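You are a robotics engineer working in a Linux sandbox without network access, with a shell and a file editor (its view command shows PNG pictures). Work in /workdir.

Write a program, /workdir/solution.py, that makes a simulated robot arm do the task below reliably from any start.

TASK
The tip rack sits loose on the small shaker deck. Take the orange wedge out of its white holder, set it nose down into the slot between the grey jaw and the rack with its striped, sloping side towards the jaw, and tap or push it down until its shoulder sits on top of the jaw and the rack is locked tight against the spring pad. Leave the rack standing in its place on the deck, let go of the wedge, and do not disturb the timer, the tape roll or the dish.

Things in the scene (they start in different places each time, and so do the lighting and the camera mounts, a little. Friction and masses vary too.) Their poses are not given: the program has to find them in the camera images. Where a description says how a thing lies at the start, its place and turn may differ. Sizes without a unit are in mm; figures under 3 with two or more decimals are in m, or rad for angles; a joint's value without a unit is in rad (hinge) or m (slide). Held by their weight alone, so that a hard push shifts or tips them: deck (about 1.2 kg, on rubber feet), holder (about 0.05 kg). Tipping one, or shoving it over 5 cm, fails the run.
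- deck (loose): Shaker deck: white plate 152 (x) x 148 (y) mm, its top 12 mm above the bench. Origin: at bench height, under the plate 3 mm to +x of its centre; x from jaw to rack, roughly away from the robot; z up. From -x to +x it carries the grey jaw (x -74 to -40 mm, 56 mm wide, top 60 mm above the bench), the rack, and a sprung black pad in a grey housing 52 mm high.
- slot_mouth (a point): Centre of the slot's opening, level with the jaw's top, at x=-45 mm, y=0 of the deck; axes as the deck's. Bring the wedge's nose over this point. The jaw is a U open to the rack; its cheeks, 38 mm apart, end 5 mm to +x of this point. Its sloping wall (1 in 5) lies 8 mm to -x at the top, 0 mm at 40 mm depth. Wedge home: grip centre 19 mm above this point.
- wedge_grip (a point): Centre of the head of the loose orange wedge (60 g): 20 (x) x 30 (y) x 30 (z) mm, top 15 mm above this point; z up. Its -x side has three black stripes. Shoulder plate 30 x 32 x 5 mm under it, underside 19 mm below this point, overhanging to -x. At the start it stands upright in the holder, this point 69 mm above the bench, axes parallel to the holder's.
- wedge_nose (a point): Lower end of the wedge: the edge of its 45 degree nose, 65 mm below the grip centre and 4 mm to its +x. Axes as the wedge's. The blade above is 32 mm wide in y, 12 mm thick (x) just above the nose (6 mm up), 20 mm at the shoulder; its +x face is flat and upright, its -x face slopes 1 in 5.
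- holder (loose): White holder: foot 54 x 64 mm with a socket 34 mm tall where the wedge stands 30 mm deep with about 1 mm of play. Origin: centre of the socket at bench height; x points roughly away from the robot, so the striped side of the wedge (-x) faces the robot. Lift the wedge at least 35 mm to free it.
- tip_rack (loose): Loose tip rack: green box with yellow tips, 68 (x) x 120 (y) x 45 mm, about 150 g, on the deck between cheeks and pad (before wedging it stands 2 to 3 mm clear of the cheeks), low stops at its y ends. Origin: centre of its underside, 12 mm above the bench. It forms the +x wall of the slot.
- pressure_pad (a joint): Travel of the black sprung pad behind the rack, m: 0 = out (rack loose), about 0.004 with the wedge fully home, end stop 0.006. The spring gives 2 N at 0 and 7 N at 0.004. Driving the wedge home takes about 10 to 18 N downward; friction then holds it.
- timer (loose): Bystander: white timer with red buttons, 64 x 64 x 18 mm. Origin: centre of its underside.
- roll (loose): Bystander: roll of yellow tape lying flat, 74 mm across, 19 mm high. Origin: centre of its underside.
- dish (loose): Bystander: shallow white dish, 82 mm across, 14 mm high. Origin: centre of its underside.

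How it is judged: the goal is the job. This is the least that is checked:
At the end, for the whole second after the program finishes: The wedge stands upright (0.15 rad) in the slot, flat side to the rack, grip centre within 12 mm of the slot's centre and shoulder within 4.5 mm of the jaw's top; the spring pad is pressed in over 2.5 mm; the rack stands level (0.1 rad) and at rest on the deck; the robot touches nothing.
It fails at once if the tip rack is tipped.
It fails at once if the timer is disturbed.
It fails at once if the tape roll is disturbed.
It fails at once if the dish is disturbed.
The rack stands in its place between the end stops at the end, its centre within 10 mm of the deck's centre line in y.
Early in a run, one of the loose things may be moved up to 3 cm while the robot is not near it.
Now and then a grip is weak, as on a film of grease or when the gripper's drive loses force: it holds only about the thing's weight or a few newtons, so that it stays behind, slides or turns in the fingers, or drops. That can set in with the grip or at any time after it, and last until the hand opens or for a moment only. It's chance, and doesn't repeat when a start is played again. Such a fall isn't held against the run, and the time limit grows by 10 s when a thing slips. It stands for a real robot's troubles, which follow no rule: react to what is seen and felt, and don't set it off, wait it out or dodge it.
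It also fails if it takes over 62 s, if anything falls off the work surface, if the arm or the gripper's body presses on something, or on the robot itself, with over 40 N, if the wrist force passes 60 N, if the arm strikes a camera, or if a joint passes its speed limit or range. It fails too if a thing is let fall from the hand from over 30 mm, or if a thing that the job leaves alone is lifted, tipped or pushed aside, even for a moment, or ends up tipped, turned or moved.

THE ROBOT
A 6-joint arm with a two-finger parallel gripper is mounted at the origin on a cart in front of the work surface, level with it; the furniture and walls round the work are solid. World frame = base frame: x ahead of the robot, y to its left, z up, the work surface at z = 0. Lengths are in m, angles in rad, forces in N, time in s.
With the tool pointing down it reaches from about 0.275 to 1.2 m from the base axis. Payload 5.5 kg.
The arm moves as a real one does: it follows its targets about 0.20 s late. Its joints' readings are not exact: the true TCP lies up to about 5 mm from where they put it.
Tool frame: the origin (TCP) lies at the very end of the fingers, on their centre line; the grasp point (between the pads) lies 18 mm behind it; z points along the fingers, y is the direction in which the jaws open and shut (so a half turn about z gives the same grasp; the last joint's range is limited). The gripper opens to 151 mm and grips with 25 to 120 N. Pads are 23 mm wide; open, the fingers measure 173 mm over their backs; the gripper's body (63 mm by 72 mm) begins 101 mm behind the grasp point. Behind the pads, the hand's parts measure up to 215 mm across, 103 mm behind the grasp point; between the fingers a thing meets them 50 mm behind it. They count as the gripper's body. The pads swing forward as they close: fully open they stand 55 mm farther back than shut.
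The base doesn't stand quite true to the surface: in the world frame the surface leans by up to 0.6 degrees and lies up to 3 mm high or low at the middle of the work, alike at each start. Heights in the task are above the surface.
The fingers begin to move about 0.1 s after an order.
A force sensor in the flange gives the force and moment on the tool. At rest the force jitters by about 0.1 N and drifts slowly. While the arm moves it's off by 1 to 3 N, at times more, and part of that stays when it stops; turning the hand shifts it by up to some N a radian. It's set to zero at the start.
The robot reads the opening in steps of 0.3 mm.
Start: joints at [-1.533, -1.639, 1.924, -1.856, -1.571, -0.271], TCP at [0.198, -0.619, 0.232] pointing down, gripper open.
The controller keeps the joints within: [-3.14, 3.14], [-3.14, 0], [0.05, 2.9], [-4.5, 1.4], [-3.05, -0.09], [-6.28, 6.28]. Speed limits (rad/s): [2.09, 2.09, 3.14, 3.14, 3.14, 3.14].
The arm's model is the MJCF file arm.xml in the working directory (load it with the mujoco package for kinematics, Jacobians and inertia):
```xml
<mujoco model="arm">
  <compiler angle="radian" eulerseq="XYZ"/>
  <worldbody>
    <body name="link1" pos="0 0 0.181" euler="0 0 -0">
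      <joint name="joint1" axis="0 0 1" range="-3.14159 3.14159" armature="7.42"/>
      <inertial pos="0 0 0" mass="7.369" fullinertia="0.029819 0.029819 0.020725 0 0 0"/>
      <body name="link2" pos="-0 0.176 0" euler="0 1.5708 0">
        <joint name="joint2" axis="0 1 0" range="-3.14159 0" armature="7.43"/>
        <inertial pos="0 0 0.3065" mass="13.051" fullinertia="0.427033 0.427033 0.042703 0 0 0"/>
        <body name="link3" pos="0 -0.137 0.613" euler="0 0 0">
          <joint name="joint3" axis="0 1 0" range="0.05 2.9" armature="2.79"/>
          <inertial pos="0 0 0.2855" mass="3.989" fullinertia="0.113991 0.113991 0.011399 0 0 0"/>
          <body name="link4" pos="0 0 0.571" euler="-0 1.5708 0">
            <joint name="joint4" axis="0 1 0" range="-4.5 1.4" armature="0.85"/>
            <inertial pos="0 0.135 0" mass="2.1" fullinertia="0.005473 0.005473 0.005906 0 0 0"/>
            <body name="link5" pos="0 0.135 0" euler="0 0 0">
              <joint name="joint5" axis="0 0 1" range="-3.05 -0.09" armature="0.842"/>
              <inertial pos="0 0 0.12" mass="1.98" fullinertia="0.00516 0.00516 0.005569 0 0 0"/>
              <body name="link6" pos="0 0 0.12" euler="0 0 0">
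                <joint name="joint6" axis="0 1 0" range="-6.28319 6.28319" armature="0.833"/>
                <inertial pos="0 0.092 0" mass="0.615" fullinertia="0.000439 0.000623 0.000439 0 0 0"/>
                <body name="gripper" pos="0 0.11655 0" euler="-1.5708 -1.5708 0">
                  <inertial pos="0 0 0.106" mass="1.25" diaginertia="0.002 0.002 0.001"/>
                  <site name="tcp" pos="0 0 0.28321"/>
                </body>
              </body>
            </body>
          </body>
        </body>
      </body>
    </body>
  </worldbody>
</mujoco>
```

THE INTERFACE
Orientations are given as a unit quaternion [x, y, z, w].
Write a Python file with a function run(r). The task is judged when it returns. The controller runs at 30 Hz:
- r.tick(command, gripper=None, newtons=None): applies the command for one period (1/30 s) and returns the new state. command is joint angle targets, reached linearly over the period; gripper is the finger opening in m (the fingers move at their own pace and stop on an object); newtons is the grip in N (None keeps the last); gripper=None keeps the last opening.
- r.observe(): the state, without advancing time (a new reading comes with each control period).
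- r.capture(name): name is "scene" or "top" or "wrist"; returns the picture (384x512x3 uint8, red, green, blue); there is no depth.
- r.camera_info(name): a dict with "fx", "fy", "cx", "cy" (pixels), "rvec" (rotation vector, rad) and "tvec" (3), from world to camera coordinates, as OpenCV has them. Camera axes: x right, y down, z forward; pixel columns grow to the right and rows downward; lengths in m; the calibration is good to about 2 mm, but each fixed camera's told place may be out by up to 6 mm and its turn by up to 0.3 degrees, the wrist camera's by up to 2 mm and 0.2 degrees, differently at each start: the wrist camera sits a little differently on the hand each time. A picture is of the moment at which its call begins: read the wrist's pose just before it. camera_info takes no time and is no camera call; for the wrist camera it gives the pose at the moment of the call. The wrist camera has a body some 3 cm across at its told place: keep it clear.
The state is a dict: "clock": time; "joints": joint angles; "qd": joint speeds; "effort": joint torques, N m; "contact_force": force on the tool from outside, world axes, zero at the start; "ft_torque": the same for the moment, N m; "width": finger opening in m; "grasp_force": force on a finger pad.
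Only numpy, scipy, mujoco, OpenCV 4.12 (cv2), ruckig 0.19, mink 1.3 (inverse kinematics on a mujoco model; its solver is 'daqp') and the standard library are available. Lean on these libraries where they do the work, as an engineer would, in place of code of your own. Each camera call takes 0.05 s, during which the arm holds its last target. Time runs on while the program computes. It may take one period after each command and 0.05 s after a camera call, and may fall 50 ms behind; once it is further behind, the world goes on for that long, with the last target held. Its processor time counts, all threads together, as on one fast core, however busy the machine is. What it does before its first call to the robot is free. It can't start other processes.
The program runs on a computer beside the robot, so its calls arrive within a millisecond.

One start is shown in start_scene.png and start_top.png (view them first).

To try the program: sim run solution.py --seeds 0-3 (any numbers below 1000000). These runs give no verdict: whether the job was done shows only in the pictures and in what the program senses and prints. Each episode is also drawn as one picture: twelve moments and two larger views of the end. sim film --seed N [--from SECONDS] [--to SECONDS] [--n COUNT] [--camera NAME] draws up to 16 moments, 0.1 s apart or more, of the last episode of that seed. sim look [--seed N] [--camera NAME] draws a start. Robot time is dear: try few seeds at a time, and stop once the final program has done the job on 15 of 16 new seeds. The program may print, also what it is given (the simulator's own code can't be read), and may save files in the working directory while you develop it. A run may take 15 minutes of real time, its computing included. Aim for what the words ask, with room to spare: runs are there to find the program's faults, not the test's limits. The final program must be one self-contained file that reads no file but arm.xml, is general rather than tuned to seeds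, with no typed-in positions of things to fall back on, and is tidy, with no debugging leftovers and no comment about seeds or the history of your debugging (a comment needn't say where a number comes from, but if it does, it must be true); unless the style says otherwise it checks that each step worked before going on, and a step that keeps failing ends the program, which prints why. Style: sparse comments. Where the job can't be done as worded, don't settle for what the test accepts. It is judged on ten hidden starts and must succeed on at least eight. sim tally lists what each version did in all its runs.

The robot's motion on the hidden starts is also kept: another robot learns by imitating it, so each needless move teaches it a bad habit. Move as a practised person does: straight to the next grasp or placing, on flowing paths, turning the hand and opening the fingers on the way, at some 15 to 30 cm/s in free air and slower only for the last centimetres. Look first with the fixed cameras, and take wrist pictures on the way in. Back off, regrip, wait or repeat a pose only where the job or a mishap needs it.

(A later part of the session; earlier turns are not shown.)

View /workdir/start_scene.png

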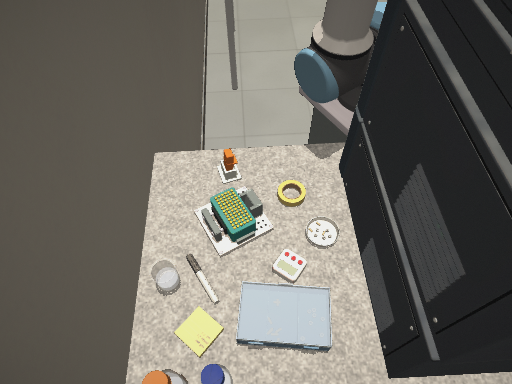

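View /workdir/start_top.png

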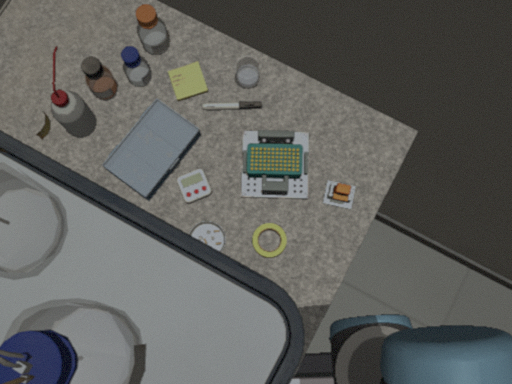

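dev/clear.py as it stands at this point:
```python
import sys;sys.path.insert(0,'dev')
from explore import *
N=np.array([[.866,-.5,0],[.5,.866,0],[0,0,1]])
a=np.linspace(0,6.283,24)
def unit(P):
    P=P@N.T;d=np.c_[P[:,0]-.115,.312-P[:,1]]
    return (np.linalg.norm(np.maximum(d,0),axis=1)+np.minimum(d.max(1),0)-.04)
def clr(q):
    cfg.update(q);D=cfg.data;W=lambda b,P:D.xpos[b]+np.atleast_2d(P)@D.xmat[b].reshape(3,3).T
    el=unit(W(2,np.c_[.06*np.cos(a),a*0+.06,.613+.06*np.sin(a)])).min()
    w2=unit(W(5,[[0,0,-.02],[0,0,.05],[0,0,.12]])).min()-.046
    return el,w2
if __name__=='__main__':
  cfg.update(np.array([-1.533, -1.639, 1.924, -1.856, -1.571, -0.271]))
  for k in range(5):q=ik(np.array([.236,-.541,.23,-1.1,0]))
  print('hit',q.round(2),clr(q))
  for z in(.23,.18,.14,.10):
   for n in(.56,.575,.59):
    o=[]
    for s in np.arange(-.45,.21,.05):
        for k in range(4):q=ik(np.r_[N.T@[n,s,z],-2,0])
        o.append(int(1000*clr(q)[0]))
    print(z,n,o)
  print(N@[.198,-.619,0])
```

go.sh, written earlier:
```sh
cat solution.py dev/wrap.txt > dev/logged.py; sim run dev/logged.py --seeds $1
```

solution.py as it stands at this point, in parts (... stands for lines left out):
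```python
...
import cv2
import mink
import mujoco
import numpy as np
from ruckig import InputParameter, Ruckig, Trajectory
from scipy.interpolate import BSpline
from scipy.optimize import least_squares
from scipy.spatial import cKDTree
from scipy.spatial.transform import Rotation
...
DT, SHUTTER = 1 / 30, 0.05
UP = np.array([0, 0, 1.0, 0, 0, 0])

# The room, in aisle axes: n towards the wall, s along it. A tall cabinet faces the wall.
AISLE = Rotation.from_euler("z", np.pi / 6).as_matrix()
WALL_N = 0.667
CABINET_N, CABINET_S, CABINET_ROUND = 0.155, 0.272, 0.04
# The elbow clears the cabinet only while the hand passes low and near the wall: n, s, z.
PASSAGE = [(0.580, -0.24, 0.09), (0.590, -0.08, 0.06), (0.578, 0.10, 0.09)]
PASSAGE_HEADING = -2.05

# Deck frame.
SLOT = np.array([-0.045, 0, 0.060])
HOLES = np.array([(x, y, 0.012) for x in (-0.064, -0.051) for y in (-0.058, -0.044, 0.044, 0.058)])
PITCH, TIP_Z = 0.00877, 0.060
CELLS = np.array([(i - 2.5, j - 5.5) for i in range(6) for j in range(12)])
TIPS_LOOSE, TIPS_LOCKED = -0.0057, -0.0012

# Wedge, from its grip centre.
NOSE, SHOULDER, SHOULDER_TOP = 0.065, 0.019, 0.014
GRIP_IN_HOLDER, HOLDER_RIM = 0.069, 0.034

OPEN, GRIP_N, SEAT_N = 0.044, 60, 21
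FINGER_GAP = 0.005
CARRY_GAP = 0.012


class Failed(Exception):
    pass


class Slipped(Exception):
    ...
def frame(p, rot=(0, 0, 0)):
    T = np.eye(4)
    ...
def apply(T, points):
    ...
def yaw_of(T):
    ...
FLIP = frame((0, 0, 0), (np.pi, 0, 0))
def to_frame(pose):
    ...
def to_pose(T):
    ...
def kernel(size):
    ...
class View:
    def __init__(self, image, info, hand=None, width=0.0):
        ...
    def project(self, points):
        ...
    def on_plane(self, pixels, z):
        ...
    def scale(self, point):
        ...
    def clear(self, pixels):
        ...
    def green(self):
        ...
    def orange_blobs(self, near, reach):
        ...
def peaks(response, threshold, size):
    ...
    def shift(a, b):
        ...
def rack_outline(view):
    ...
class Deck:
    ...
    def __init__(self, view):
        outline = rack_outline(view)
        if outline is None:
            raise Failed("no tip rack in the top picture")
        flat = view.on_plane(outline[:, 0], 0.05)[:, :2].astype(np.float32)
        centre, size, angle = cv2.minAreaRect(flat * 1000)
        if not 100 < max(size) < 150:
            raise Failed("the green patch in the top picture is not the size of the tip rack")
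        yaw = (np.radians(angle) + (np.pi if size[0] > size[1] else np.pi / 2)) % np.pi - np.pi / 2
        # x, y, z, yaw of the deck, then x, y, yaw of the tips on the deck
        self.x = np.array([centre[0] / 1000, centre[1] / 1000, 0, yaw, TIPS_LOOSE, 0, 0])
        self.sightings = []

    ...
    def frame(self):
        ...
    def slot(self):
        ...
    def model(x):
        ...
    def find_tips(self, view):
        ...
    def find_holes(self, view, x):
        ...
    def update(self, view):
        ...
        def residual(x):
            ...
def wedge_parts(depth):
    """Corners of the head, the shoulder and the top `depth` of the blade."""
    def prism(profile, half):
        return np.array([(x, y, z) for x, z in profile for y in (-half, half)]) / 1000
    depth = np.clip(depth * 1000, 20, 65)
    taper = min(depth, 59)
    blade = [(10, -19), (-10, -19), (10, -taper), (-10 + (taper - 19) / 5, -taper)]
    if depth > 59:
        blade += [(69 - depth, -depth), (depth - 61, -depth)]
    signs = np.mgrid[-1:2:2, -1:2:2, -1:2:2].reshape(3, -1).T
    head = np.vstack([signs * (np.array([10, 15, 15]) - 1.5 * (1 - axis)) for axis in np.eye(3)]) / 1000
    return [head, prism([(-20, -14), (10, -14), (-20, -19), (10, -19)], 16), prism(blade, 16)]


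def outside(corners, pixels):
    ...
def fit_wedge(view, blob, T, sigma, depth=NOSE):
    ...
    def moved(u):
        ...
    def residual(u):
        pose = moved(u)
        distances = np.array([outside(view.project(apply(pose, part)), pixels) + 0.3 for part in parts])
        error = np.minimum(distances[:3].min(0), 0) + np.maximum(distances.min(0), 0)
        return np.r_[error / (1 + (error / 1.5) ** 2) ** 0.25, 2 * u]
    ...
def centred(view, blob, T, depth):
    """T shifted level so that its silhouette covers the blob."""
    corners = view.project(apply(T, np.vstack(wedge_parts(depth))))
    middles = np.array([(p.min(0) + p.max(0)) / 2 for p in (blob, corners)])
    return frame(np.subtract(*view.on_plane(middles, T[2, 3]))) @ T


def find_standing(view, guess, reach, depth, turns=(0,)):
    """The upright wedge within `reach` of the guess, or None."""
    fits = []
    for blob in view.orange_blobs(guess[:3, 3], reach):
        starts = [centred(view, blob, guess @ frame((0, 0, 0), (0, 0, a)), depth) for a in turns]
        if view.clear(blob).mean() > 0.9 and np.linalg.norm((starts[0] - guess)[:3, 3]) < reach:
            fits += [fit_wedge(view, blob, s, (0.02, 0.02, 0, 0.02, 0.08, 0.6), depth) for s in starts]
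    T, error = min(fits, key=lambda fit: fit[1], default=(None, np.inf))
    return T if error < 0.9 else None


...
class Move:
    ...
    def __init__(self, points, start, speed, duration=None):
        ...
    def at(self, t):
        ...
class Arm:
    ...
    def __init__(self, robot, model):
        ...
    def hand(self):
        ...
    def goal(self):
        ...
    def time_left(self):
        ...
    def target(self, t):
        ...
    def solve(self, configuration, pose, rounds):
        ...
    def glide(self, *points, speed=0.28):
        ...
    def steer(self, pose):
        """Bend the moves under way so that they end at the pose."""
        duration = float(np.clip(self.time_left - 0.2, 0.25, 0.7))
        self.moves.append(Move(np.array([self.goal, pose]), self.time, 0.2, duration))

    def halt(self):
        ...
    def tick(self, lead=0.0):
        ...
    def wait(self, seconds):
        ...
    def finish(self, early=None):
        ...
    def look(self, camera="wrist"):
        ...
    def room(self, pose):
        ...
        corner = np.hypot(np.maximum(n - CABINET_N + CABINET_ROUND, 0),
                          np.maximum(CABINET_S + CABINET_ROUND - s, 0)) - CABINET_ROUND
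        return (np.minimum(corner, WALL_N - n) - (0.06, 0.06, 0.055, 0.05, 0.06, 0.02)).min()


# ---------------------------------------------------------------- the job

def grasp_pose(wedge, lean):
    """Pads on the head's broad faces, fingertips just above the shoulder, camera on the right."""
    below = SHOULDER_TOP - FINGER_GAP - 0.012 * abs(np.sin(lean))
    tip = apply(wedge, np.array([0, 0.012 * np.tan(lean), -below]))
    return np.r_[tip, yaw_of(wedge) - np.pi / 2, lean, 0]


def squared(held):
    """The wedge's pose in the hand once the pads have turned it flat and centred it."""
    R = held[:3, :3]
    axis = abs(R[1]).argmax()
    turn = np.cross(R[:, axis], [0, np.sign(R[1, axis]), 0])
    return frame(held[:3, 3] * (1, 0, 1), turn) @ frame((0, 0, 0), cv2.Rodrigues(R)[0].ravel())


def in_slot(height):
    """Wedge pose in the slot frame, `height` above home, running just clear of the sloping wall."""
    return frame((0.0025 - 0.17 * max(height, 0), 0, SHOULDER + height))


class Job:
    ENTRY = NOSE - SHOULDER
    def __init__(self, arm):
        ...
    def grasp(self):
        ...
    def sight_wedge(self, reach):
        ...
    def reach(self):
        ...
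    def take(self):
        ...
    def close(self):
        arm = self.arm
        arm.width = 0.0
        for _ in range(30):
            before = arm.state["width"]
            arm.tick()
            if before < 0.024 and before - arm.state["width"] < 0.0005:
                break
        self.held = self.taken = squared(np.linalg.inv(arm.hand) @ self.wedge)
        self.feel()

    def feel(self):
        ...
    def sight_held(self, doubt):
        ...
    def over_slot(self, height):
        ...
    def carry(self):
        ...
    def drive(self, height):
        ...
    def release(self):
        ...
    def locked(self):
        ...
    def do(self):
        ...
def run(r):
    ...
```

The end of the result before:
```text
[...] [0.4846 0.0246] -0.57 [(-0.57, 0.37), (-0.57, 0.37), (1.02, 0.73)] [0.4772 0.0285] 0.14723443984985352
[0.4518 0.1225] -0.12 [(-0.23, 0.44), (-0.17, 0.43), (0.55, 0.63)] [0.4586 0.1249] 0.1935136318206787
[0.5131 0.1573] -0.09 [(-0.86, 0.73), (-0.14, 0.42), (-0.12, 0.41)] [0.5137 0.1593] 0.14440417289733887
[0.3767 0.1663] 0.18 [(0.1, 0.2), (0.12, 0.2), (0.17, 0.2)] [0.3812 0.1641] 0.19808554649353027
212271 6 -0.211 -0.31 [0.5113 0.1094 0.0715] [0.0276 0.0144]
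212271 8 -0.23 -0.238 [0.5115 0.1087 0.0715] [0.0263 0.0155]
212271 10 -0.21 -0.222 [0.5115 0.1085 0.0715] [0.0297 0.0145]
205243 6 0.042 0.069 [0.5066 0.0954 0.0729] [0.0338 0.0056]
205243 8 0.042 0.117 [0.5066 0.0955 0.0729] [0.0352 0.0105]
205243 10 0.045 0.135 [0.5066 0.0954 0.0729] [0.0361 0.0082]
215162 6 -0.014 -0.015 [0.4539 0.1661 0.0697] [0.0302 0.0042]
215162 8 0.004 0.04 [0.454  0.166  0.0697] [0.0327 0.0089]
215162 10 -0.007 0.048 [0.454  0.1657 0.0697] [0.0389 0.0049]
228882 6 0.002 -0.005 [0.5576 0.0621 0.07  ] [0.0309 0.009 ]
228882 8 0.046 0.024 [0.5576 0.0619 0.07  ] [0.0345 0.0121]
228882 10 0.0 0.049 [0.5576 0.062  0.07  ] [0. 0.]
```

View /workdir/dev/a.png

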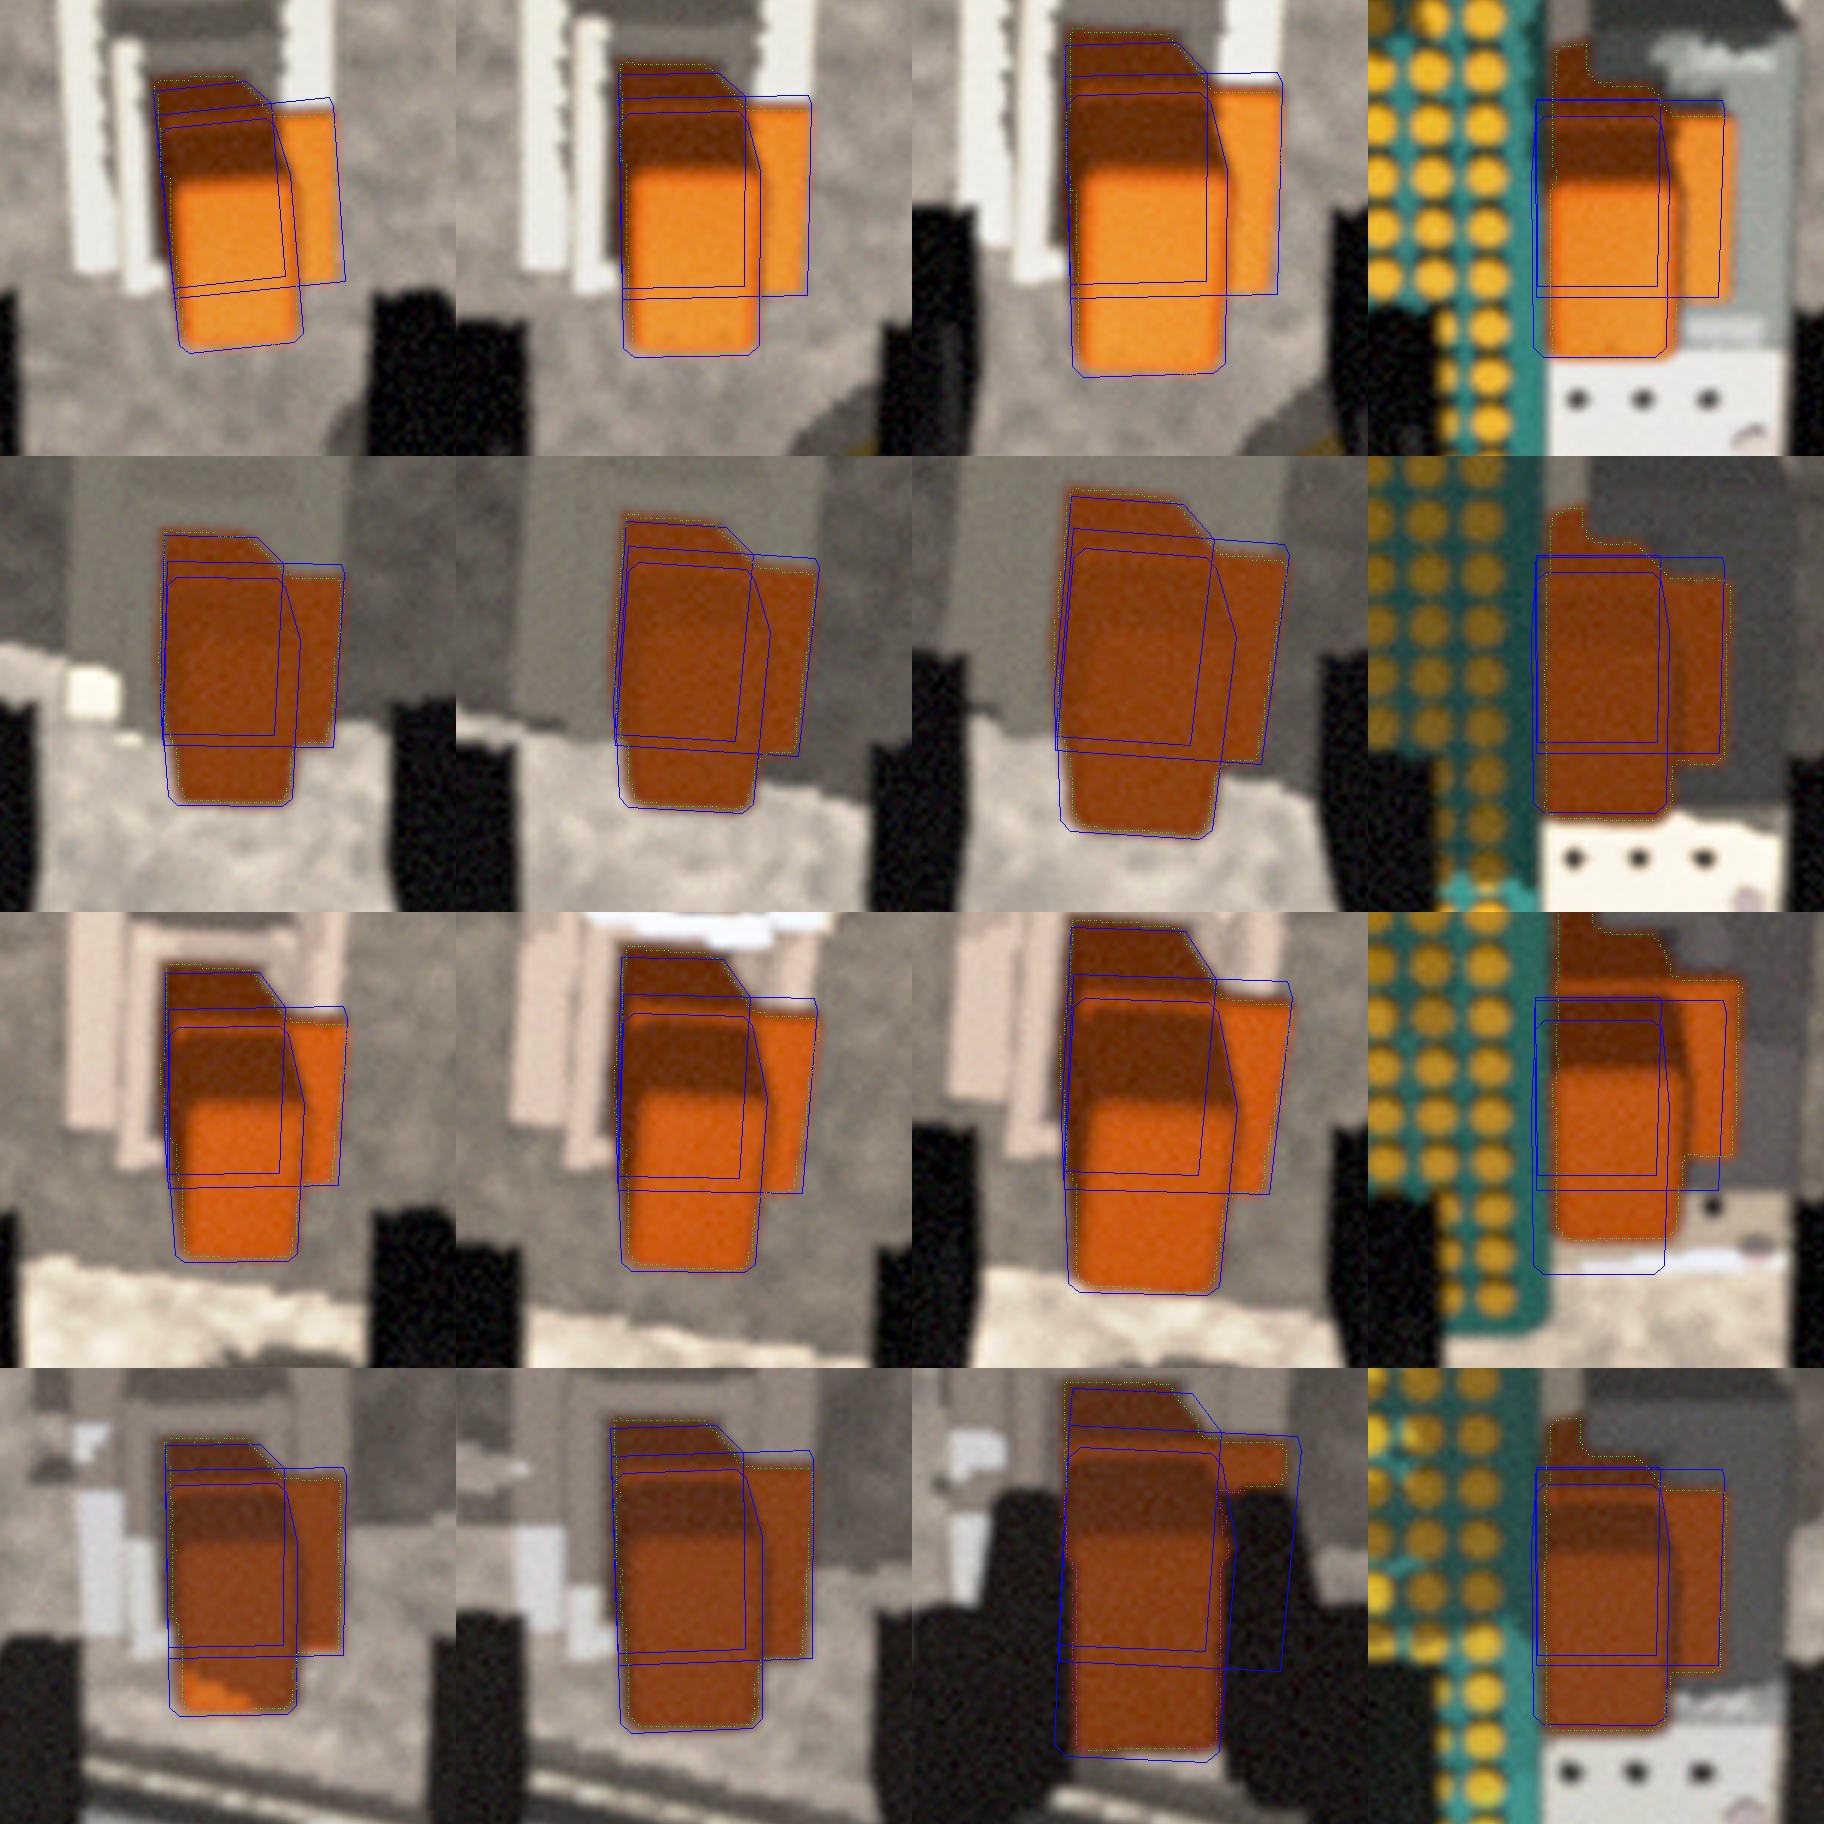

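```bash
cd /workdir; python - <<'E'
s=open('solution.py').read()
s=s.replace("pixels) + 0.3 for","pixels) + 0.6 for").replace("- 1.5 * (1 - axis)","- 1.8 * (1 - axis)")
s=s.replace("centre[1] / 1000, 0, yaw","centre[1] / 1000, BENCH_Z, yaw").replace("PASSAGE_HEADING = -2.05\n","PASSAGE_HEADING = -2.05\nBENCH_Z = 0.002\n")
s=s.replace("def find_standing(view, guess, reach, depth, turns=(0,)):","def find_standing(view, guess, reach, depth, turns=(0,), rise=0.0):")
s=s.replace('''"""The upright wedge within `reach` of the guess, or None."""
    fits = []''','''"""The upright wedge within `reach` of the guess, or None; `rise` is the doubt in its height."""
    fits, sigma = [], (0.02, 0.02, rise, 0.02, 0.08, 0.6)''').replace("s, (0.02, 0.02, 0, 0.02, 0.08, 0.6), depth)","s, sigma, depth)")
s=s.replace("0.25, 0.7))\n        self.moves","0.25, 0.6))\n        self.moves")
a=s.index('def grasp_pose(')
s=s[:a]+'''def upright(wedge):
    """The wedge as it stands once the pads have taken up its lean in the socket."""
    yaw = yaw_of(wedge)
    return frame(wedge[:3, 3], (0, 0, yaw)) @ frame((0.05 * wedge[2, 0], 0, 0))


def grasp_pose(wedge, lean):
    """Pads on the head's broad faces, fingertips just above the shoulder, camera on the right."""
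    below = SHOULDER_TOP - FINGER_GAP - 0.012 * np.sin(lean)
    tip = apply(wedge, np.array([0, below * np.tan(lean), -below]))
    return np.r_[tip, yaw_of(wedge) - np.pi / 2, lean, 0]


def in_slot(height):
    """Wedge pose in the slot frame, `height` above home, running just clear of the sloping wall."""
    return frame((0.0023 - 0.17 * max(height, 0), 0, SHOULDER + height))


class Job:
    def __init__(self, arm):
        self.arm, self.lean = arm, 0.0
        self.held = self.taken = None
        top = arm.look("top")
        self.deck = Deck(top)
        self.wedge = frame(self.deck.x[:3])
        if not (self.sight_wedge(arm.look("scene"), 0.32, (-0.5, 0.5)) or self.sight_wedge(top, 0.32, (-0.5, 0.5))):
            raise Failed("the fixed cameras do not show an upright wedge")

    def sight_wedge(self, view, reach, turns=(0,)):
        """Update the pose of the wedge in its holder; true if it was seen."""
        if view.hand is not None:
            self.deck.update(view)
        guess = self.wedge.copy()
        guess[2, 3] = self.deck.x[2] + GRIP_IN_HOLDER
        found = find_standing(view, guess, reach, GRIP_IN_HOLDER - HOLDER_RIM, turns)
        if found is not None:
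            self.wedge = upright(found)
        print(f"  wedge t={self.arm.clock:.2f} left {self.arm.time_left:.2f}", view.hand is not None, None if found is None else (self.wedge[:3, 3].round(4), round(yaw_of(found), 3)), self.deck.x[:3].round(4))  # DBG
        return found is not None

    def sight_held(self, doubt):
        """Update how the wedge sits in the fingers, and the deck; true if the wedge was seen."""
        view = self.arm.look()
        self.feel()
        self.deck.update(view)
        last = view.hand @ self.held
        over_holder = np.linalg.norm((last - self.wedge)[:2, 3]) < 0.01
        depth = last[2, 3] - self.deck.x[2] - HOLDER_RIM if over_holder else NOSE
        for blob in view.orange_blobs(last[:3, 3], 0.01)[:1]:
            T, error = fit_wedge(view, blob, view.hand @ self.taken, doubt, depth)
            print(f"  held t={self.arm.clock:.2f} err {error:.2f}", (np.linalg.inv(view.hand) @ T)[:3, 3].round(4) * 1000, round(T[2, 1], 3), round(self.arm.state["grasp_force"]))  # DBG
            if error < 1.2:
                self.held = np.linalg.inv(view.hand) @ T
                return True
        return False

    def holding(self):
        return 0.014 < self.arm.state["width"] < 0.024

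    def feel(self):
        if not self.holding():
            raise Slipped("the wedge is not between the fingers")

    def grasp(self):
        """The grasp, leaning only as far as is needed to keep the wrist off the cabinet."""
        while self.lean < 0.3 and self.arm.room(grasp_pose(self.wedge, self.lean)) < 0.015:
            self.lean += 0.02
        return grasp_pose(self.wedge, self.lean)

    def over_slot(self, height):
        return to_pose(self.deck.slot @ in_slot(height) @ np.linalg.inv(self.held))

    def reach(self):
        """From the start, through the passage, to above the wedge."""
        arm = self.arm
        passage = [np.r_[np.array(p) @ AISLE, PASSAGE_HEADING, 0, 0] for p in PASSAGE]
        hover = self.grasp() + HOVER * UP
        arm.width = OPEN
        arm.glide(*passage, hover + 0.045 * UP, hover)
        arm.finish(early=1.1)
        for _ in range(3):
            if self.sight_wedge(arm.look("scene"), 0.06):
                arm.steer(self.grasp() + HOVER * UP)
            arm.finish(early=0.55)
            while arm.time_left > -0.7:
                if self.sight_wedge(arm.look(), 0.06, (0, -0.8, 0.8)):
                    arm.steer(self.grasp() + HOVER * UP)
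                    arm.finish(early=0.45)
                    return
                arm.wait(2 * DT)
            arm.arrival = arm.time
        raise Failed("the wrist camera does not find the wedge")

    def lower(self, until=0.0):
        """Let the moves run until `until` before their end; stop short and say so on a touch."""
        arm = self.arm
        zero = arm.state["contact_force"][2]
        while arm.time_left > until:
            arm.tick()
            if arm.state["contact_force"][2] - zero > 7:
                arm.halt()
                return False
        return True

    def take(self):
        """Come down over the head and close on it."""
        arm = self.arm
        arm.glide(self.grasp(), speed=0.12)
        while arm.time_left > 0.4 and self.lower(until=arm.time_left - 0.08):
            if self.sight_wedge(arm.look(), 0.02):
                arm.steer(self.grasp())
        self.lower()
        arm.width = 0.0
        for _ in range(30):
            arm.tick()
            if arm.state["grasp_force"] > 0.8 * GRIP_N or arm.state["width"] < 0.01:
                break
        self.feel()
        self.held = self.taken = np.linalg.inv(arm.hand) @ self.wedge

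    def put_back(self, seated):
        arm = self.arm
        arm.halt()
        arm.glide(seated, speed=0.1)
        while arm.time_left > -0.15 and self.holding() and self.lower(until=arm.time_left - DT):
            pass
        raise Slipped("the grip gave way while the wedge was still in its holder")

    def carry(self):
        """Lift the wedge out and bring its nose over the slot, watching it all the way."""
        arm = self.arm
        start = arm.goal
        arm.glide(start + (self.over_slot(APPROACH)[2] + 0.008 - start[2]) * UP, speed=0.2)
        self.sight_held((0.002, 0.003, 0, 0, 0, 0))
        self.taken = self.held
        crossing = False
        while arm.time_left > 0.15 or not crossing:
            arm.wait(2 * DT)
            seen = self.sight_held(SLIP_DOUBT)
            slid = self.held[2, 3] - self.taken[2, 3]
            in_socket = (arm.hand @ self.held)[2, 3] - NOSE < self.deck.x[2] + HOLDER_RIM
            if in_socket and (slid > 0.004 or not seen or arm.state["grasp_force"] < 0.6 * GRIP_N):
                self.put_back(start + slid * UP)
            if crossing:
                arm.steer(self.over_slot(APPROACH))
            elif arm.target(arm.time)[2] - start[2] - slid > 0.04 or not arm.moves:
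                hover = self.over_slot(APPROACH)
                arm.glide(hover + 0.008 * UP, hover)
                crossing = True
        if not (seen and self.deck.sightings):
            self.line_up()

    def line_up(self):
        """Hold the nose above the slot and measure both afresh."""
        arm = self.arm
        for _ in range(3):
            arm.glide(self.over_slot(APPROACH), speed=0.1)
            arm.finish()
            if self.sight_held((0.002, 0.003, 0.01, 0.2, 0, 0)) and self.deck.sightings:
                arm.glide(self.over_slot(APPROACH), speed=0.1)
                arm.finish()
                return
        raise Failed("cannot see how the wedge lines up with the slot")

    def drive(self, height, gripping=True):
        """Lower the wedge from `height` above home until it stops; returns the height reached."""
        arm, axes = self.arm, self.deck.frame[:3, :3]
        home = self.over_slot(0)[2]
        zero, speed = arm.state["contact_force"], 0.0
        while True:
            force = axes.T @ (arm.state["contact_force"] - zero)
            actual = arm.hand[2, 3] - home
            if int(arm.clock / DT) % 9 == 0 and actual < 0.025: print(f"  t={arm.clock:.2f} cmd {height*1000:.1f} act {actual*1000:.1f}", force.round(1), round(arm.state["grasp_force"]))  # DBG
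            if actual > ENTRY + 0.004 and abs(force[2]) < 4:
                zero = 0.7 * zero + 0.3 * arm.state["contact_force"]
            entering = actual > ENTRY - 0.008
            if force[2] > (8 if entering else SEAT_N if actual < 0.003 else SEAT_N + 6) or actual < -0.015:
                print(f"  stop {actual*1000:.1f}", force.round(1))  # DBG
                arm.halt()
                return actual
            if gripping:
                self.feel()
            creep = 0.00025 * (SEAT_N + 10 - force[2])
            fastest = 0.03 if height > ENTRY - 0.004 else 0.05
            speed = min(speed + 0.3 * DT, fastest, max(creep, 4.5 * (height - 0.001)))
            step = (in_slot(height - speed * DT) - in_slot(height))[:3, 3]
            height -= speed * DT
            # The rack's spring pushes back along x; any other side force is given way to.
            step[:2] += 0.0003 * DT * (force[:2] - np.clip(force[:2], (-10, -3), (2, 3)))
            arm.base = arm.base + np.r_[axes @ step, 0, 0, 0]
            arm.tick()

    def insert(self):
        for _ in range(3):
            if self.drive(APPROACH) < ENTRY - 0.008:
                return
            print("The nose met the jaw; lining up again.")
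            self.line_up()
        raise Failed("the wedge does not enter the slot")

    def press(self):
        """Push a wedge that stands in the slot home with the shut fingertips."""
        arm = self.arm
        self.held = frame((0, 0, HEAD_TOP)) @ FLIP @ frame((0, 0, 0), (0, 0, np.pi / 2))
        above = self.over_slot(0.036)
        arm.width = 0.0
        arm.glide(np.r_[above[:2], max(above[2], arm.goal[2]), above[3:]], above, speed=0.15)
        arm.finish(early=0.1)
        self.drive(0.036, gripping=False)

    def release(self, rise):
        arm = self.arm
        arm.halt()
        if arm.state["width"] > 0.01 or self.taken is not None:
            arm.width = OPEN
            arm.wait(0.2)
        self.taken = None
        arm.glide(arm.goal + rise * UP, speed=0.2)
        arm.finish()

    def inspect(self):
        """Where the wedge is after letting go: "home", "slot" or "holder"."""
        self.deck.sightings = []
        for _ in range(3):
            view = self.arm.look()
            in_holder = self.sight_wedge(view, 0.02)
            wedge = find_standing(view, self.deck.slot @ in_slot(0.005), 0.02, SHOULDER, rise=0.01)
            print("inspect", self.deck.x.round(4), None if wedge is None else (np.linalg.inv(self.deck.slot) @ wedge)[:3, 3].round(4))  # DBG
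            if in_holder:
                return "holder"
            if wedge is not None and self.deck.sightings:
                return "home" if self.deck.x[4] > TIPS_LOCKED - 0.0007 else "slot"
            self.arm.wait(0.2)
        raise Failed("the wedge stands neither in the slot nor in its holder")

    def do(self):
        self.reach()
        place = "holder"
        for _ in range(6):
            try:
                if place == "holder":
                    self.take()
                    self.carry()
                    self.insert()
                else:
                    self.press()
                self.release(0.05)
            except Slipped as reason:
                print("Slip:", reason)
                self.release(max(0, self.wedge[2, 3] + 0.01 - self.arm.hand[2, 3]))
            place = self.inspect()
            if place == "home":
                return
        raise Failed(f"the wedge is still not home; it stands in the {place}")


def run(r):
    arm = Arm(r, mujoco.MjModel.from_xml_path("arm.xml"))
    try:
        Job(arm).do()
        print("The wedge is home and the rack is locked.")
    except Failed as reason:
        print("Stopped:", reason)
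'''
s=s.replace("NOSE, SHOULDER, SHOULDER_TOP = 0.065, 0.019, 0.014","NOSE, SHOULDER, SHOULDER_TOP, HEAD_TOP = 0.065, 0.019, 0.014, 0.015")
s=s.replace('''FINGER_GAP = 0.005
CARRY_GAP = 0.012
''','''FINGER_GAP, HOVER = 0.005, 0.06
# Heights above home: the nose level with the jaw's top, and clear of it.
ENTRY = NOSE - SHOULDER
APPROACH = ENTRY + 0.012
SLIP_DOUBT = (0.002, 0.0003, 0.01, 0.1, 0, 0)
''').replace("TIPS_LOOSE, TIPS_LOCKED = -0.0057, -0.0012","TIPS_LOOSE, TIPS_LOCKED = -0.0057, -0.0009")
s=s.replace('''        self.held = self.taken = np.linalg.inv(arm.hand) @ self.wedge
''','''        self.held = self.taken = squared(np.linalg.inv(arm.hand) @ self.wedge)
''').replace('''def in_slot(''','''def squared(held):
    """The wedge's pose in the hand once the pads have turned it flat and centred it."""
    turn = np.cross(held[:3, 0], [0, np.sign(held[1, 0]), 0])
    T = frame((0, 0, 0), turn) @ held
    T[:3, 3] = held[:3, 3] * (1, 0, 1)
    return T


def in_slot(''')
open('solution.py','w').write(s)
E
cat > dev/t4.py <<'E'
import sys;sys.path.insert(0,'.');sys.path.insert(0,'dev')
from solution import *
import clear
np.set_printoptions(suppress=True,precision=3,linewidth=160)
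class R:
    def observe(s): return dict(joints=np.array([-1.533, -1.639, 1.924, -1.856, -1.571, -0.271]),clock=0)
m=mujoco.MjModel.from_xml_path('arm.xml')
print(to_pose(frame((0,0,0))@np.linalg.inv(frame((0, 0, HEAD_TOP)) @ FLIP @ frame((0, 0, 0), (0, 0, np.pi / 2)))))
for x,y in((.37,.17),(.35,.15),(.40,.20),(.45,.22),(.38,.06),(.43,0),(.5,-.04),(.56,.0),(.58,.07),(.55,.25)):
  for yaw in(-.7,.7):
    a=Arm(R(),m);j=Job.__new__(Job);j.arm=a;j.lean=0;j.wedge=frame((x,y,.071),(0,0,yaw));g=j.grasp()
    h=g+HOVER*UP;a.glide(*[np.r_[np.array(p) @ AISLE, PASSAGE_HEADING, 0, 0] for p in PASSAGE],h+.045*UP,h);T=a.arrival;a.glide(g)
    C=[];Q=[];zmin=1
    for t in np.arange(0,T,.05):
        p=a.base+a.moves[0].at(t);q=a.solve(a.solver,p,3).copy();Q.append(q);C.append((clear.clr(q)[0],a.room(p)))
        if (AISLE@p[:3])[1]>.19:zmin=min(zmin,p[2])
    print(x,y,yaw,'lean %.2f'%j.lean,'T %.1f'%T,np.min(C,0),'room %.3f'%a.room(g),'zmin %.3f'%zmin,abs(np.diff(Q,axis=0)).max(0)/.05, [round(a.room(np.r_[sx,sy,.07,dy-np.pi/2,j.lean,0]),3) for sx,sy,dy in((.605,0,.3),(.6,.07,.3),(.53,.22,-.3))])
E
python dev/t4.py | sed 's/np.float64//g'
```

```text
[-0.    -0.     0.015 -1.571  0.     0.   ]
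0.37 0.17 -0.7 lean 0.30 T 4.3 [0.014 0.015] room 0.015 zmin 0.122 [0.463 0.495 0.251 0.262 0.194 1.083] [(0.001), (0.041), (0.05)]
0.37 0.17 0.7 lean 0.26 T 4.4 [0.016 0.017] room 0.017 zmin 0.123 [0.475 0.315 0.251 0.358 0.121 1.083] [(0.012), (0.051), (0.047)]
0.35 0.15 -0.7 lean 0.30 T 4.3 [0.011 0.015] room 0.015 zmin 0.126 [0.463 0.573 0.251 0.313 0.201 1.083] [(0.001), (0.041), (0.05)]
0.35 0.15 0.7 lean 0.26 T 4.3 [0.014 0.02 ] room 0.020 zmin 0.125 [0.463 0.342 0.251 0.392 0.122 1.083] [(0.012), (0.051), (0.047)]
0.4 0.2 -0.7 lean 0.30 T 4.4 [ 0.016 -0.009] room -0.009 zmin 0.118 [0.463 0.41  0.251 0.292 0.185 1.083] [(0.001), (0.041), (0.05)]
0.4 0.2 0.7 lean 0.26 T 4.4 [0.017 0.02 ] room 0.020 zmin 0.119 [0.491 0.277 0.251 0.308 0.119 1.083] [(0.012), (0.051), (0.047)]
0.45 0.22 -0.7 lean 0.30 T 4.4 [ 0.017 -0.032] room -0.032 zmin 0.114 [0.489 0.308 0.251 0.346 0.178 1.083] [(0.001), (0.041), (0.05)]
0.45 0.22 0.7 lean 0.16 T 4.5 [0.018 0.02 ] room 0.020 zmin 0.113 [0.507 0.228 0.251 0.262 0.076 1.083] [(0.026), (0.065), (0.043)]
0.38 0.06 -0.7 lean 0.00 T 3.9 [0.017 0.016] room 0.016 zmin 0.122 [0.463 0.458 0.251 0.309 0.    1.083] [(0.051), (0.09), (0.036)]
0.38 0.06 0.7 lean 0.00 T 4.0 [0.017 0.016] room 0.016 zmin 0.122 [0.463 0.42  0.251 0.283 0.    1.083] [(0.051), (0.09), (0.036)]
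0.43 0 -0.7 lean 0.00 T 3.7 [0.018 0.02 ] room 0.076 zmin 0.122 [0.464 0.45  0.251 0.311 0.    1.083] [(0.051), (0.09), (0.036)]
0.43 0 0.7 lean 0.00 T 3.8 [0.018 0.02 ] room 0.076 zmin 0.122 [0.464 0.394 0.251 0.272 0.    1.083] [(0.051), (0.09), (0.036)]
0.5 -0.04 -0.7 lean 0.00 T 3.5 [0.018 0.02 ] room 0.143 zmin 0.122 [0.465 0.349 0.251 0.302 0.    1.083] [(0.051), (0.09), (0.036)]
0.5 -0.04 0.7 lean 0.00 T 3.6 [0.018 0.02 ] room 0.102 zmin 0.122 [0.464 0.283 0.251 0.262 0.    1.156] [(0.051), (0.09), (0.036)]
0.56 0.0 -0.7 lean 0.00 T 3.6 [0.018 0.02 ] room 0.122 zmin 0.122 [0.465 0.155 0.251 0.262 0.    1.083] [(0.051), (0.09), (0.036)]
0.56 0.0 0.7 lean 0.00 T 3.7 [0.018 0.02 ] room 0.070 zmin 0.122 [0.465 0.134 0.251 0.262 0.    1.083] [(0.051), (0.09), (0.036)]
0.58 0.07 -0.7 lean 0.00 T 3.9 [0.018 0.02 ] room 0.139 zmin 0.121 [0.493 0.123 0.251 0.262 0.    1.083] [(0.051), (0.09), (0.036)]
0.58 0.07 0.7 lean 0.00 T 4.0 [0.018 0.02 ] room 0.088 zmin 0.119 [0.464 0.116 0.251 0.262 0.    1.083] [(0.051), (0.09), (0.036)]
0.55 0.25 -0.7 lean 0.00 T 4.5 [0.018 0.02 ] room 0.041 zmin 0.109 [0.518 0.177 0.251 0.262 0.    1.083] [(0.051), (0.09), (0.036)]
0.55 0.25 0.7 lean 0.00 T 4.5 [0.018 0.02 ] room 0.041 zmin 0.109 [0.495 0.172 0.251 0.262 0.    1.083] [(0.051), (0.09), (0.036)]
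```

```bash
cd /workdir; rm data/r_*; bash dev/go.sh 6-11 | sed 's/np.float64//;s/array//' | grep -v 'held.* 60$' | head -300
```

```text
seed 6: ran (11.38 s)
  peaks (forces smoothed over 0.04 s; joint_speed as a share of its limit): {'wrist_N': 27.66, 'joint_speed': 0.34}
  printed:
      wedge t=0.00 left 0.00 False (([0.4787, 0.1602, 0.071 ]), (0.589)) [0.6188 0.0005 0.002 ]
      wedge t=3.20 left 1.05 False (([0.4787, 0.1602, 0.071 ]), (0.593)) [0.6188 0.0005 0.002 ]
      wedge t=3.75 left 0.50 True (([0.4769, 0.1581, 0.0738]), (0.581)) [0.6221 0.0021 0.0048]
      wedge t=3.97 left 0.72 True (([0.4778, 0.1586, 0.0738]), (0.601)) [0.6221 0.0021 0.0048]
      wedge t=4.08 left 0.60 True (([0.4773, 0.1581, 0.0738]), (0.637)) [0.6221 0.0021 0.0048]
      wedge t=4.20 left 0.48 True (([0.4768, 0.1577, 0.0738]), (0.641)) [0.6221 0.0021 0.0048]
      wedge t=4.32 left 0.37 True (([0.4767, 0.1576, 0.0738]), (0.65)) [0.6221 0.0021 0.0048]
      held t=5.03 err 0.62 [-0.2  0.6 -8.1] -0.0 61
      held t=5.33 err 0.26 [-0.2  0.8 -6.8] 0.068 61
      held t=5.48 err 0.45 [-0.2  0.5 -6.6] 0.028 61
      held t=5.63 err 0.48 [-0.2  0.4 -6.7] 0.023 61
      held t=5.78 err 0.56 [-0.3  0.6 -6.6] 0.023 61
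      held t=5.93 err 0.54 [-0.2  0.6 -6.6] 0.022 61
      held t=6.08 err 0.54 [-0.2  0.6 -6.5] 0.02 61
      held t=6.23 err 0.46 [-0.2  0.6 -6.7] 0.014 61
      held t=6.38 err 0.54 [-0.3  0.6 -6.5] 0.011 61
      held t=6.53 err 0.62 [-0.3  0.6 -6.5] 0.004 61
      held t=6.68 err 0.53 [-0.2  0.3 -6.5] -0.004 61
      t=8.10 cmd 5.3 act 11.9 [-4.  -0.2  1.8] 61
      t=8.13 cmd 4.6 act 10.5 [-3.4  0.2  2.2] 61
      t=8.40 cmd 1.9 act 3.9 [-2.9  0.5  3.8] 61
      t=8.43 cmd 1.7 act 3.5 [-3.4  0.3  3.5] 61
      t=8.70 cmd -0.1 act 1.2 [-2.9  0.3  5. ] 61
      t=8.73 cmd -0.3 act 1.0 [-3.1  0.4  4.8] 61
      t=9.00 cmd -1.8 act -0.3 [-9.   0.2 19.8] 63
      t=9.03 cmd -1.9 act -0.4 [-9.9  0.7 22.6] 64
      stop -0.4 [-9.9  0.7 22.6]
      wedge t=10.00 left -0.02 True None [0.6209 0.0022 0.004 ]
    inspect [ 0.6209  0.0022  0.004  -0.0723 -0.0001  0.0004 -0.0001] [0.0029 0.0013 0.0163]
    The wedge is home and the rack is locked.
    log 176488
seed 7: ran (11.12 s)
  peaks (forces smoothed over 0.04 s; joint_speed as a share of its limit): {'wrist_N': 27.83, 'joint_speed': 0.34}
  printed:
      wedge t=0.00 left 0.00 False (([0.4363, 0.1291, 0.071 ]), (-0.186)) [0.5839 0.0679 0.002 ]
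      wedge t=3.07 left 1.04 False (([0.4368, 0.1295, 0.071 ]), (-0.172)) [0.5839 0.0679 0.002 ]
      wedge t=3.62 left 0.49 True None [0.588  0.0668 0.0027]
      wedge t=3.77 left 0.34 True None [0.5881 0.0667 0.0035]
      wedge t=3.92 left 0.19 True (([0.4402, 0.1218, 0.0728]), (-0.11)) [0.5882 0.0666 0.0038]
      wedge t=4.03 left 0.73 True (([0.4405, 0.1216, 0.0729]), (-0.126)) [0.5883 0.0666 0.0039]
      wedge t=4.15 left 0.62 True (([0.4405, 0.1215, 0.0728]), (-0.128)) [0.5885 0.0668 0.0038]
      wedge t=4.27 left 0.50 True (([0.4404, 0.1216, 0.0727]), (-0.115)) [0.5886 0.0669 0.0037]
      wedge t=4.38 left 0.38 True (([0.4405, 0.1218, 0.0726]), (-0.098)) [0.5886 0.0669 0.0036]
      t=7.80 cmd 8.0 act 16.7 [-2.6  0.4 -0.1] 60
      t=7.83 cmd 6.9 act 15.1 [-1.8  0.7  1.5] 60
      t=8.10 cmd 2.6 act 5.7 [-1.7  0.2  3.4] 61
      t=8.13 cmd 2.4 act 5.1 [-2.   0.   2.5] 61
      t=8.40 cmd 0.5 act 2.0 [-1.9  0.   4.1] 61
      t=8.43 cmd 0.3 act 1.8 [-1.2  0.2  3.7] 61
      t=8.70 cmd -1.4 act 0.1 [-5.4 -1.9 14.2] 62
      t=8.73 cmd -1.6 act 0.0 [-7.2 -2.6 18.1] 63
      stop -0.1 [-9.  -1.8 22.1]
      wedge t=9.73 left -0.02 True None [0.5863 0.0661 0.0038]
    inspect [ 0.5863  0.0661  0.0038 -0.1616  0.0007  0.0012  0.0002] [0.0038 0.0023 0.0157]
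    The wedge is home and the rack is locked.
    log 182646
seed 8: ran (11.28 s)
  peaks (forces smoothed over 0.04 s; joint_speed as a share of its limit): {'wrist_N': 30.34, 'joint_speed': 0.34}
  printed:
      wedge t=0.00 left 0.00 False (([0.4618, 0.1259, 0.071 ]), (-0.108)) [0.6011 0.1726 0.002 ]
      wedge t=3.03 left 1.05 False (([0.4613, 0.1257, 0.071 ]), (-0.101)) [0.6011 0.1726 0.002 ]
      wedge t=3.58 left 0.50 True None [0.6011 0.1726 0.002 ]
      wedge t=3.73 left 0.35 True None [0.6011 0.1726 0.002 ]
      wedge t=3.88 left 0.20 True (([0.4561, 0.1238, 0.071 ]), (-0.051)) [0.6011 0.1726 0.002 ]
      wedge t=4.00 left 0.73 True (([0.4563, 0.1237, 0.0707]), (-0.055)) [0.61   0.1783 0.0017]
      wedge t=4.12 left 0.62 True (([0.4562, 0.1239, 0.0708]), (-0.043)) [0.61   0.1782 0.0018]
      wedge t=4.23 left 0.50 True (([0.4567, 0.1233, 0.0707]), (-0.055)) [0.6101 0.1781 0.0017]
      wedge t=4.35 left 0.38 True (([0.4565, 0.1233, 0.0703]), (-0.054)) [0.6102 0.1782 0.0013]
      t=7.80 cmd 6.9 act 15.0 [-4.6 -0.   1.4] 60
      t=7.83 cmd 6.0 act 13.4 [-4.4  0.4  1. ] 60
      t=8.10 cmd 2.4 act 4.8 [-4.5 -0.2  2.6] 61
      t=8.13 cmd 2.1 act 4.3 [-4.4 -0.4  3.1] 61
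      t=8.40 cmd 0.3 act 1.5 [-3.7  0.1  3.3] 61
      t=8.43 cmd 0.0 act 1.3 [-3.6 -0.2  3.1] 61
      t=8.70 cmd -1.8 act -0.5 [-3.4  0.2  4.1] 61
      t=8.73 cmd -2.0 act -0.7 [-3.   0.2  4.4] 61
      stop -1.5 [-11.1   0.7  24.2]
      wedge t=9.90 left -0.02 True None [0.609  0.1769 0.0027]
    inspect [ 0.609   0.1769  0.0027  0.1739  0.0001 -0.0006 -0.0001] [0.003  0.0008 0.0167]
    The wedge is home and the rack is locked.
    log 239801
seed 9: ran (10.93 s)
  peaks (forces smoothed over 0.04 s; joint_speed as a share of its limit): {'wrist_N': 27.39, 'joint_speed': 0.34}
  printed:
      wedge t=0.00 left 0.00 False (([0.4798, 0.0281, 0.071 ]), (-0.534)) [0.6455 0.0842 0.002 ]
      wedge t=2.67 left 1.06 False (([0.4796, 0.0282, 0.071 ]), (-0.57)) [0.6455 0.0842 0.002 ]
      wedge t=3.22 left 0.51 True None [0.6455 0.0842 0.002 ]
      wedge t=3.37 left 0.36 True None [0.6455 0.0842 0.002 ]
      wedge t=3.52 left 0.21 True (([0.4804, 0.0196, 0.071 ]), (-0.54)) [0.6455 0.0842 0.002 ]
      wedge t=3.63 left 0.73 True (([0.4802, 0.0199, 0.071 ]), (-0.508)) [0.6455 0.0842 0.002 ]
      wedge t=3.75 left 0.62 True (([0.4807, 0.0195, 0.071 ]), (-0.527)) [0.6455 0.0842 0.002 ]
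      wedge t=3.87 left 0.50 True (([0.4807, 0.0192, 0.071 ]), (-0.531)) [0.6455 0.0842 0.002 ]
      wedge t=3.98 left 0.38 True (([0.4806, 0.0193, 0.071 ]), (-0.526)) [0.6455 0.0842 0.002 ]
      held t=4.73 err 0.32 [-0.5  0.9 -8.4] 0.0 61
      t=7.52 cmd 9.2 act 18.3 [-4.3  0.3  1.3] 61
      t=7.82 cmd 2.9 act 6.3 [-3.2  0.2  2.7] 61
      t=8.12 cmd 0.8 act 2.2 [-3.4  0.1  4.5] 61
      t=8.42 cmd -1.2 act 0.1 [-3.   0.   4.8] 61
      stop -0.4 [-10.8   2.3  23. ]
      wedge t=9.55 left -0.02 True None [0.6447 0.0805 0.0028]
    inspect [ 0.6447  0.0805  0.0028  0.1701  0.0003  0.0016 -0.    ] [0.0032 0.0012 0.0165]
    The wedge is home and the rack is locked.
    log 172070
seed 10: ran (10.97 s)
  peaks (forces smoothed over 0.04 s; joint_speed as a share of its limit): {'wrist_N': 26.41, 'joint_speed': 0.34}
  printed:
      wedge t=0.00 left 0.00 False (([0.5164, 0.1608, 0.071 ]), (-0.076)) [0.6294 0.1061 0.002 ]
      wedge t=3.13 left 1.05 False (([0.5163, 0.1611, 0.071 ]), (-0.086)) [0.6294 0.1061 0.002 ]
      wedge t=3.68 left 0.50 True None [0.6294 0.1061 0.002 ]
      wedge t=3.83 left 0.35 True (([0.5191, 0.1532, 0.0711]), (-0.058)) [0.6411 0.1067 0.0021]
      wedge t=3.95 left 0.73 True (([0.5188, 0.1536, 0.071 ]), (-0.052)) [0.6411 0.1062 0.002 ]
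      wedge t=4.07 left 0.62 True (([0.5187, 0.1535, 0.0711]), (-0.071)) [0.6411 0.1063 0.0021]
      wedge t=4.18 left 0.50 True (([0.5187, 0.1535, 0.0711]), (-0.061)) [0.6411 0.1063 0.0021]
      wedge t=4.30 left 0.38 True (([0.5186, 0.1534, 0.0712]), (-0.067)) [0.6411 0.1064 0.0022]
      t=7.82 cmd 5.3 act 12.0 [-2.7 -0.1  1.6] 60
      t=8.12 cmd 1.9 act 4.0 [-2.6  0.6  3.1] 61
      t=8.42 cmd -0.1 act 1.2 [-2.1 -0.1  3.6] 61
      stop 0.4 [-10.   -1.5  22.2]
      wedge t=9.58 left -0.02 True None [0.6402 0.1059 0.0011]
    inspect [ 0.6402  0.1059  0.0011 -0.2069 -0.0002 -0.0017 -0.0001] [0.0025 0.0016 0.0161]
    The wedge is home and the rack is locked.
    log 242588
seed 11: ran (15.15 s)
  peaks (forces smoothed over 0.04 s; joint_speed as a share of its limit): {'wrist_N': 29.01, 'joint_speed': 0.34}
  printed:
      wedge t=0.00 left 0.00 False (([0.3833, 0.1652, 0.071 ]), (0.173)) [0.5848 0.1833 0.002 ]
      wedge t=3.27 left 1.05 False (([0.3833, 0.1651, 0.071 ]), (0.161)) [0.5848 0.1833 0.002 ]
      wedge t=3.82 left 0.50 True None [0.5848 0.1833 0.002 ]
      wedge t=3.97 left 0.35 True (([0.3854, 0.1687, 0.071 ]), (0.193)) [0.5848 0.1833 0.002 ]
      wedge t=4.08 left 0.73 True (([0.3859, 0.168 , 0.071 ]), (0.19)) [0.5848 0.1833 0.002 ]
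      wedge t=4.20 left 0.62 True (([0.3864, 0.1671, 0.071 ]), (0.191)) [0.5848 0.1833 0.002 ]
      wedge t=4.32 left 0.50 True (([0.3866, 0.1673, 0.0699]), (0.192)) [0.5985 0.1834 0.0009]
      wedge t=4.43 left 0.38 True (([0.3867, 0.1669, 0.0699]), (0.197)) [0.5985 0.1834 0.0009]
      held t=5.18 err 0.20 [-0.7  0.9 -5.3] -0.0 61
      t=8.12 cmd 9.2 act 18.4 [-2.6  0.4  0.7] 61
      t=8.42 cmd 2.9 act 6.6 [-1.9 -0.4  4.3] 61
      t=8.72 cmd 0.9 act 2.5 [-1.5  0.1  5.4] 61
      stop 1.9 [-9.4 -3.8 23.4]
      wedge t=9.82 left -0.02 True None [0.604  0.1822 0.0016]
    inspect [ 0.604   0.1822  0.0016 -0.3045 -0.005   0.0016  0.0305] [-0.0019  0.0011  0.0177]
      t=11.10 cmd 12.7 act 22.2 [-0.6  0.   0.1] 0
      t=11.13 cmd 11.0 act 20.6 [-0.9  0.5  0.3] 0
      t=11.40 cmd 3.7 act 8.7 [-1.2 -0.6  0.3] 0
      t=11.43 cmd 3.3 act 7.6 [-0.5  0.2 -0.4] 0
      t=11.70 cmd 1.1 act 2.9 [-0.1 -0.1  0.2] 0
      t=11.73 cmd 0.9 act 2.5 [-0.2  0.   0.6] 0
      t=12.00 cmd -1.1 act 0.5 [-2.3  0.1  5.3] 2
      t=12.03 cmd -1.3 act 0.3 [-3.2  0.4  9. ] 4
      t=12.30 cmd -2.3 act -0.2 [-3.9 -1.7 22.2] 11
      stop -0.2 [-3.9 -1.7 22.2]
      wedge t=13.07 left -0.02 True None [0.6042 0.1822 0.0016]
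    inspect [ 0.6042  0.1822  0.0016 -0.3098 -0.005   0.0016  0.0305] None
      wedge t=13.32 left -0.27 True None [0.6041 0.1821 0.0016]
    inspect [ 0.6041  0.1821  0.0016 -0.3092 -0.005   0.0016  0.0305] None
      wedge t=13.57 left -0.52 True None [0.6031 0.1815 0.0027]
    inspect [ 0.6031  0.1815  0.0027 -0.2675 -0.0042  0.0024 -0.0125] None
    Stopped: the wedge stands neither in the slot nor in its holder
    log 191767
seed 6 drawn, picture: /workdir/pics/film_26_6.png
seed 7 drawn, picture: /workdir/pics/film_26_7.png
seed 8 drawn, picture: /workdir/pics/film_26_8.png
seed 9 drawn, picture: /workdir/pics/film_26_9.png
seed 10 drawn, picture: /workdir/pics/film_26_10.png
seed 11 drawn, picture: /workdir/pics/film_26_11.png
6 run
```

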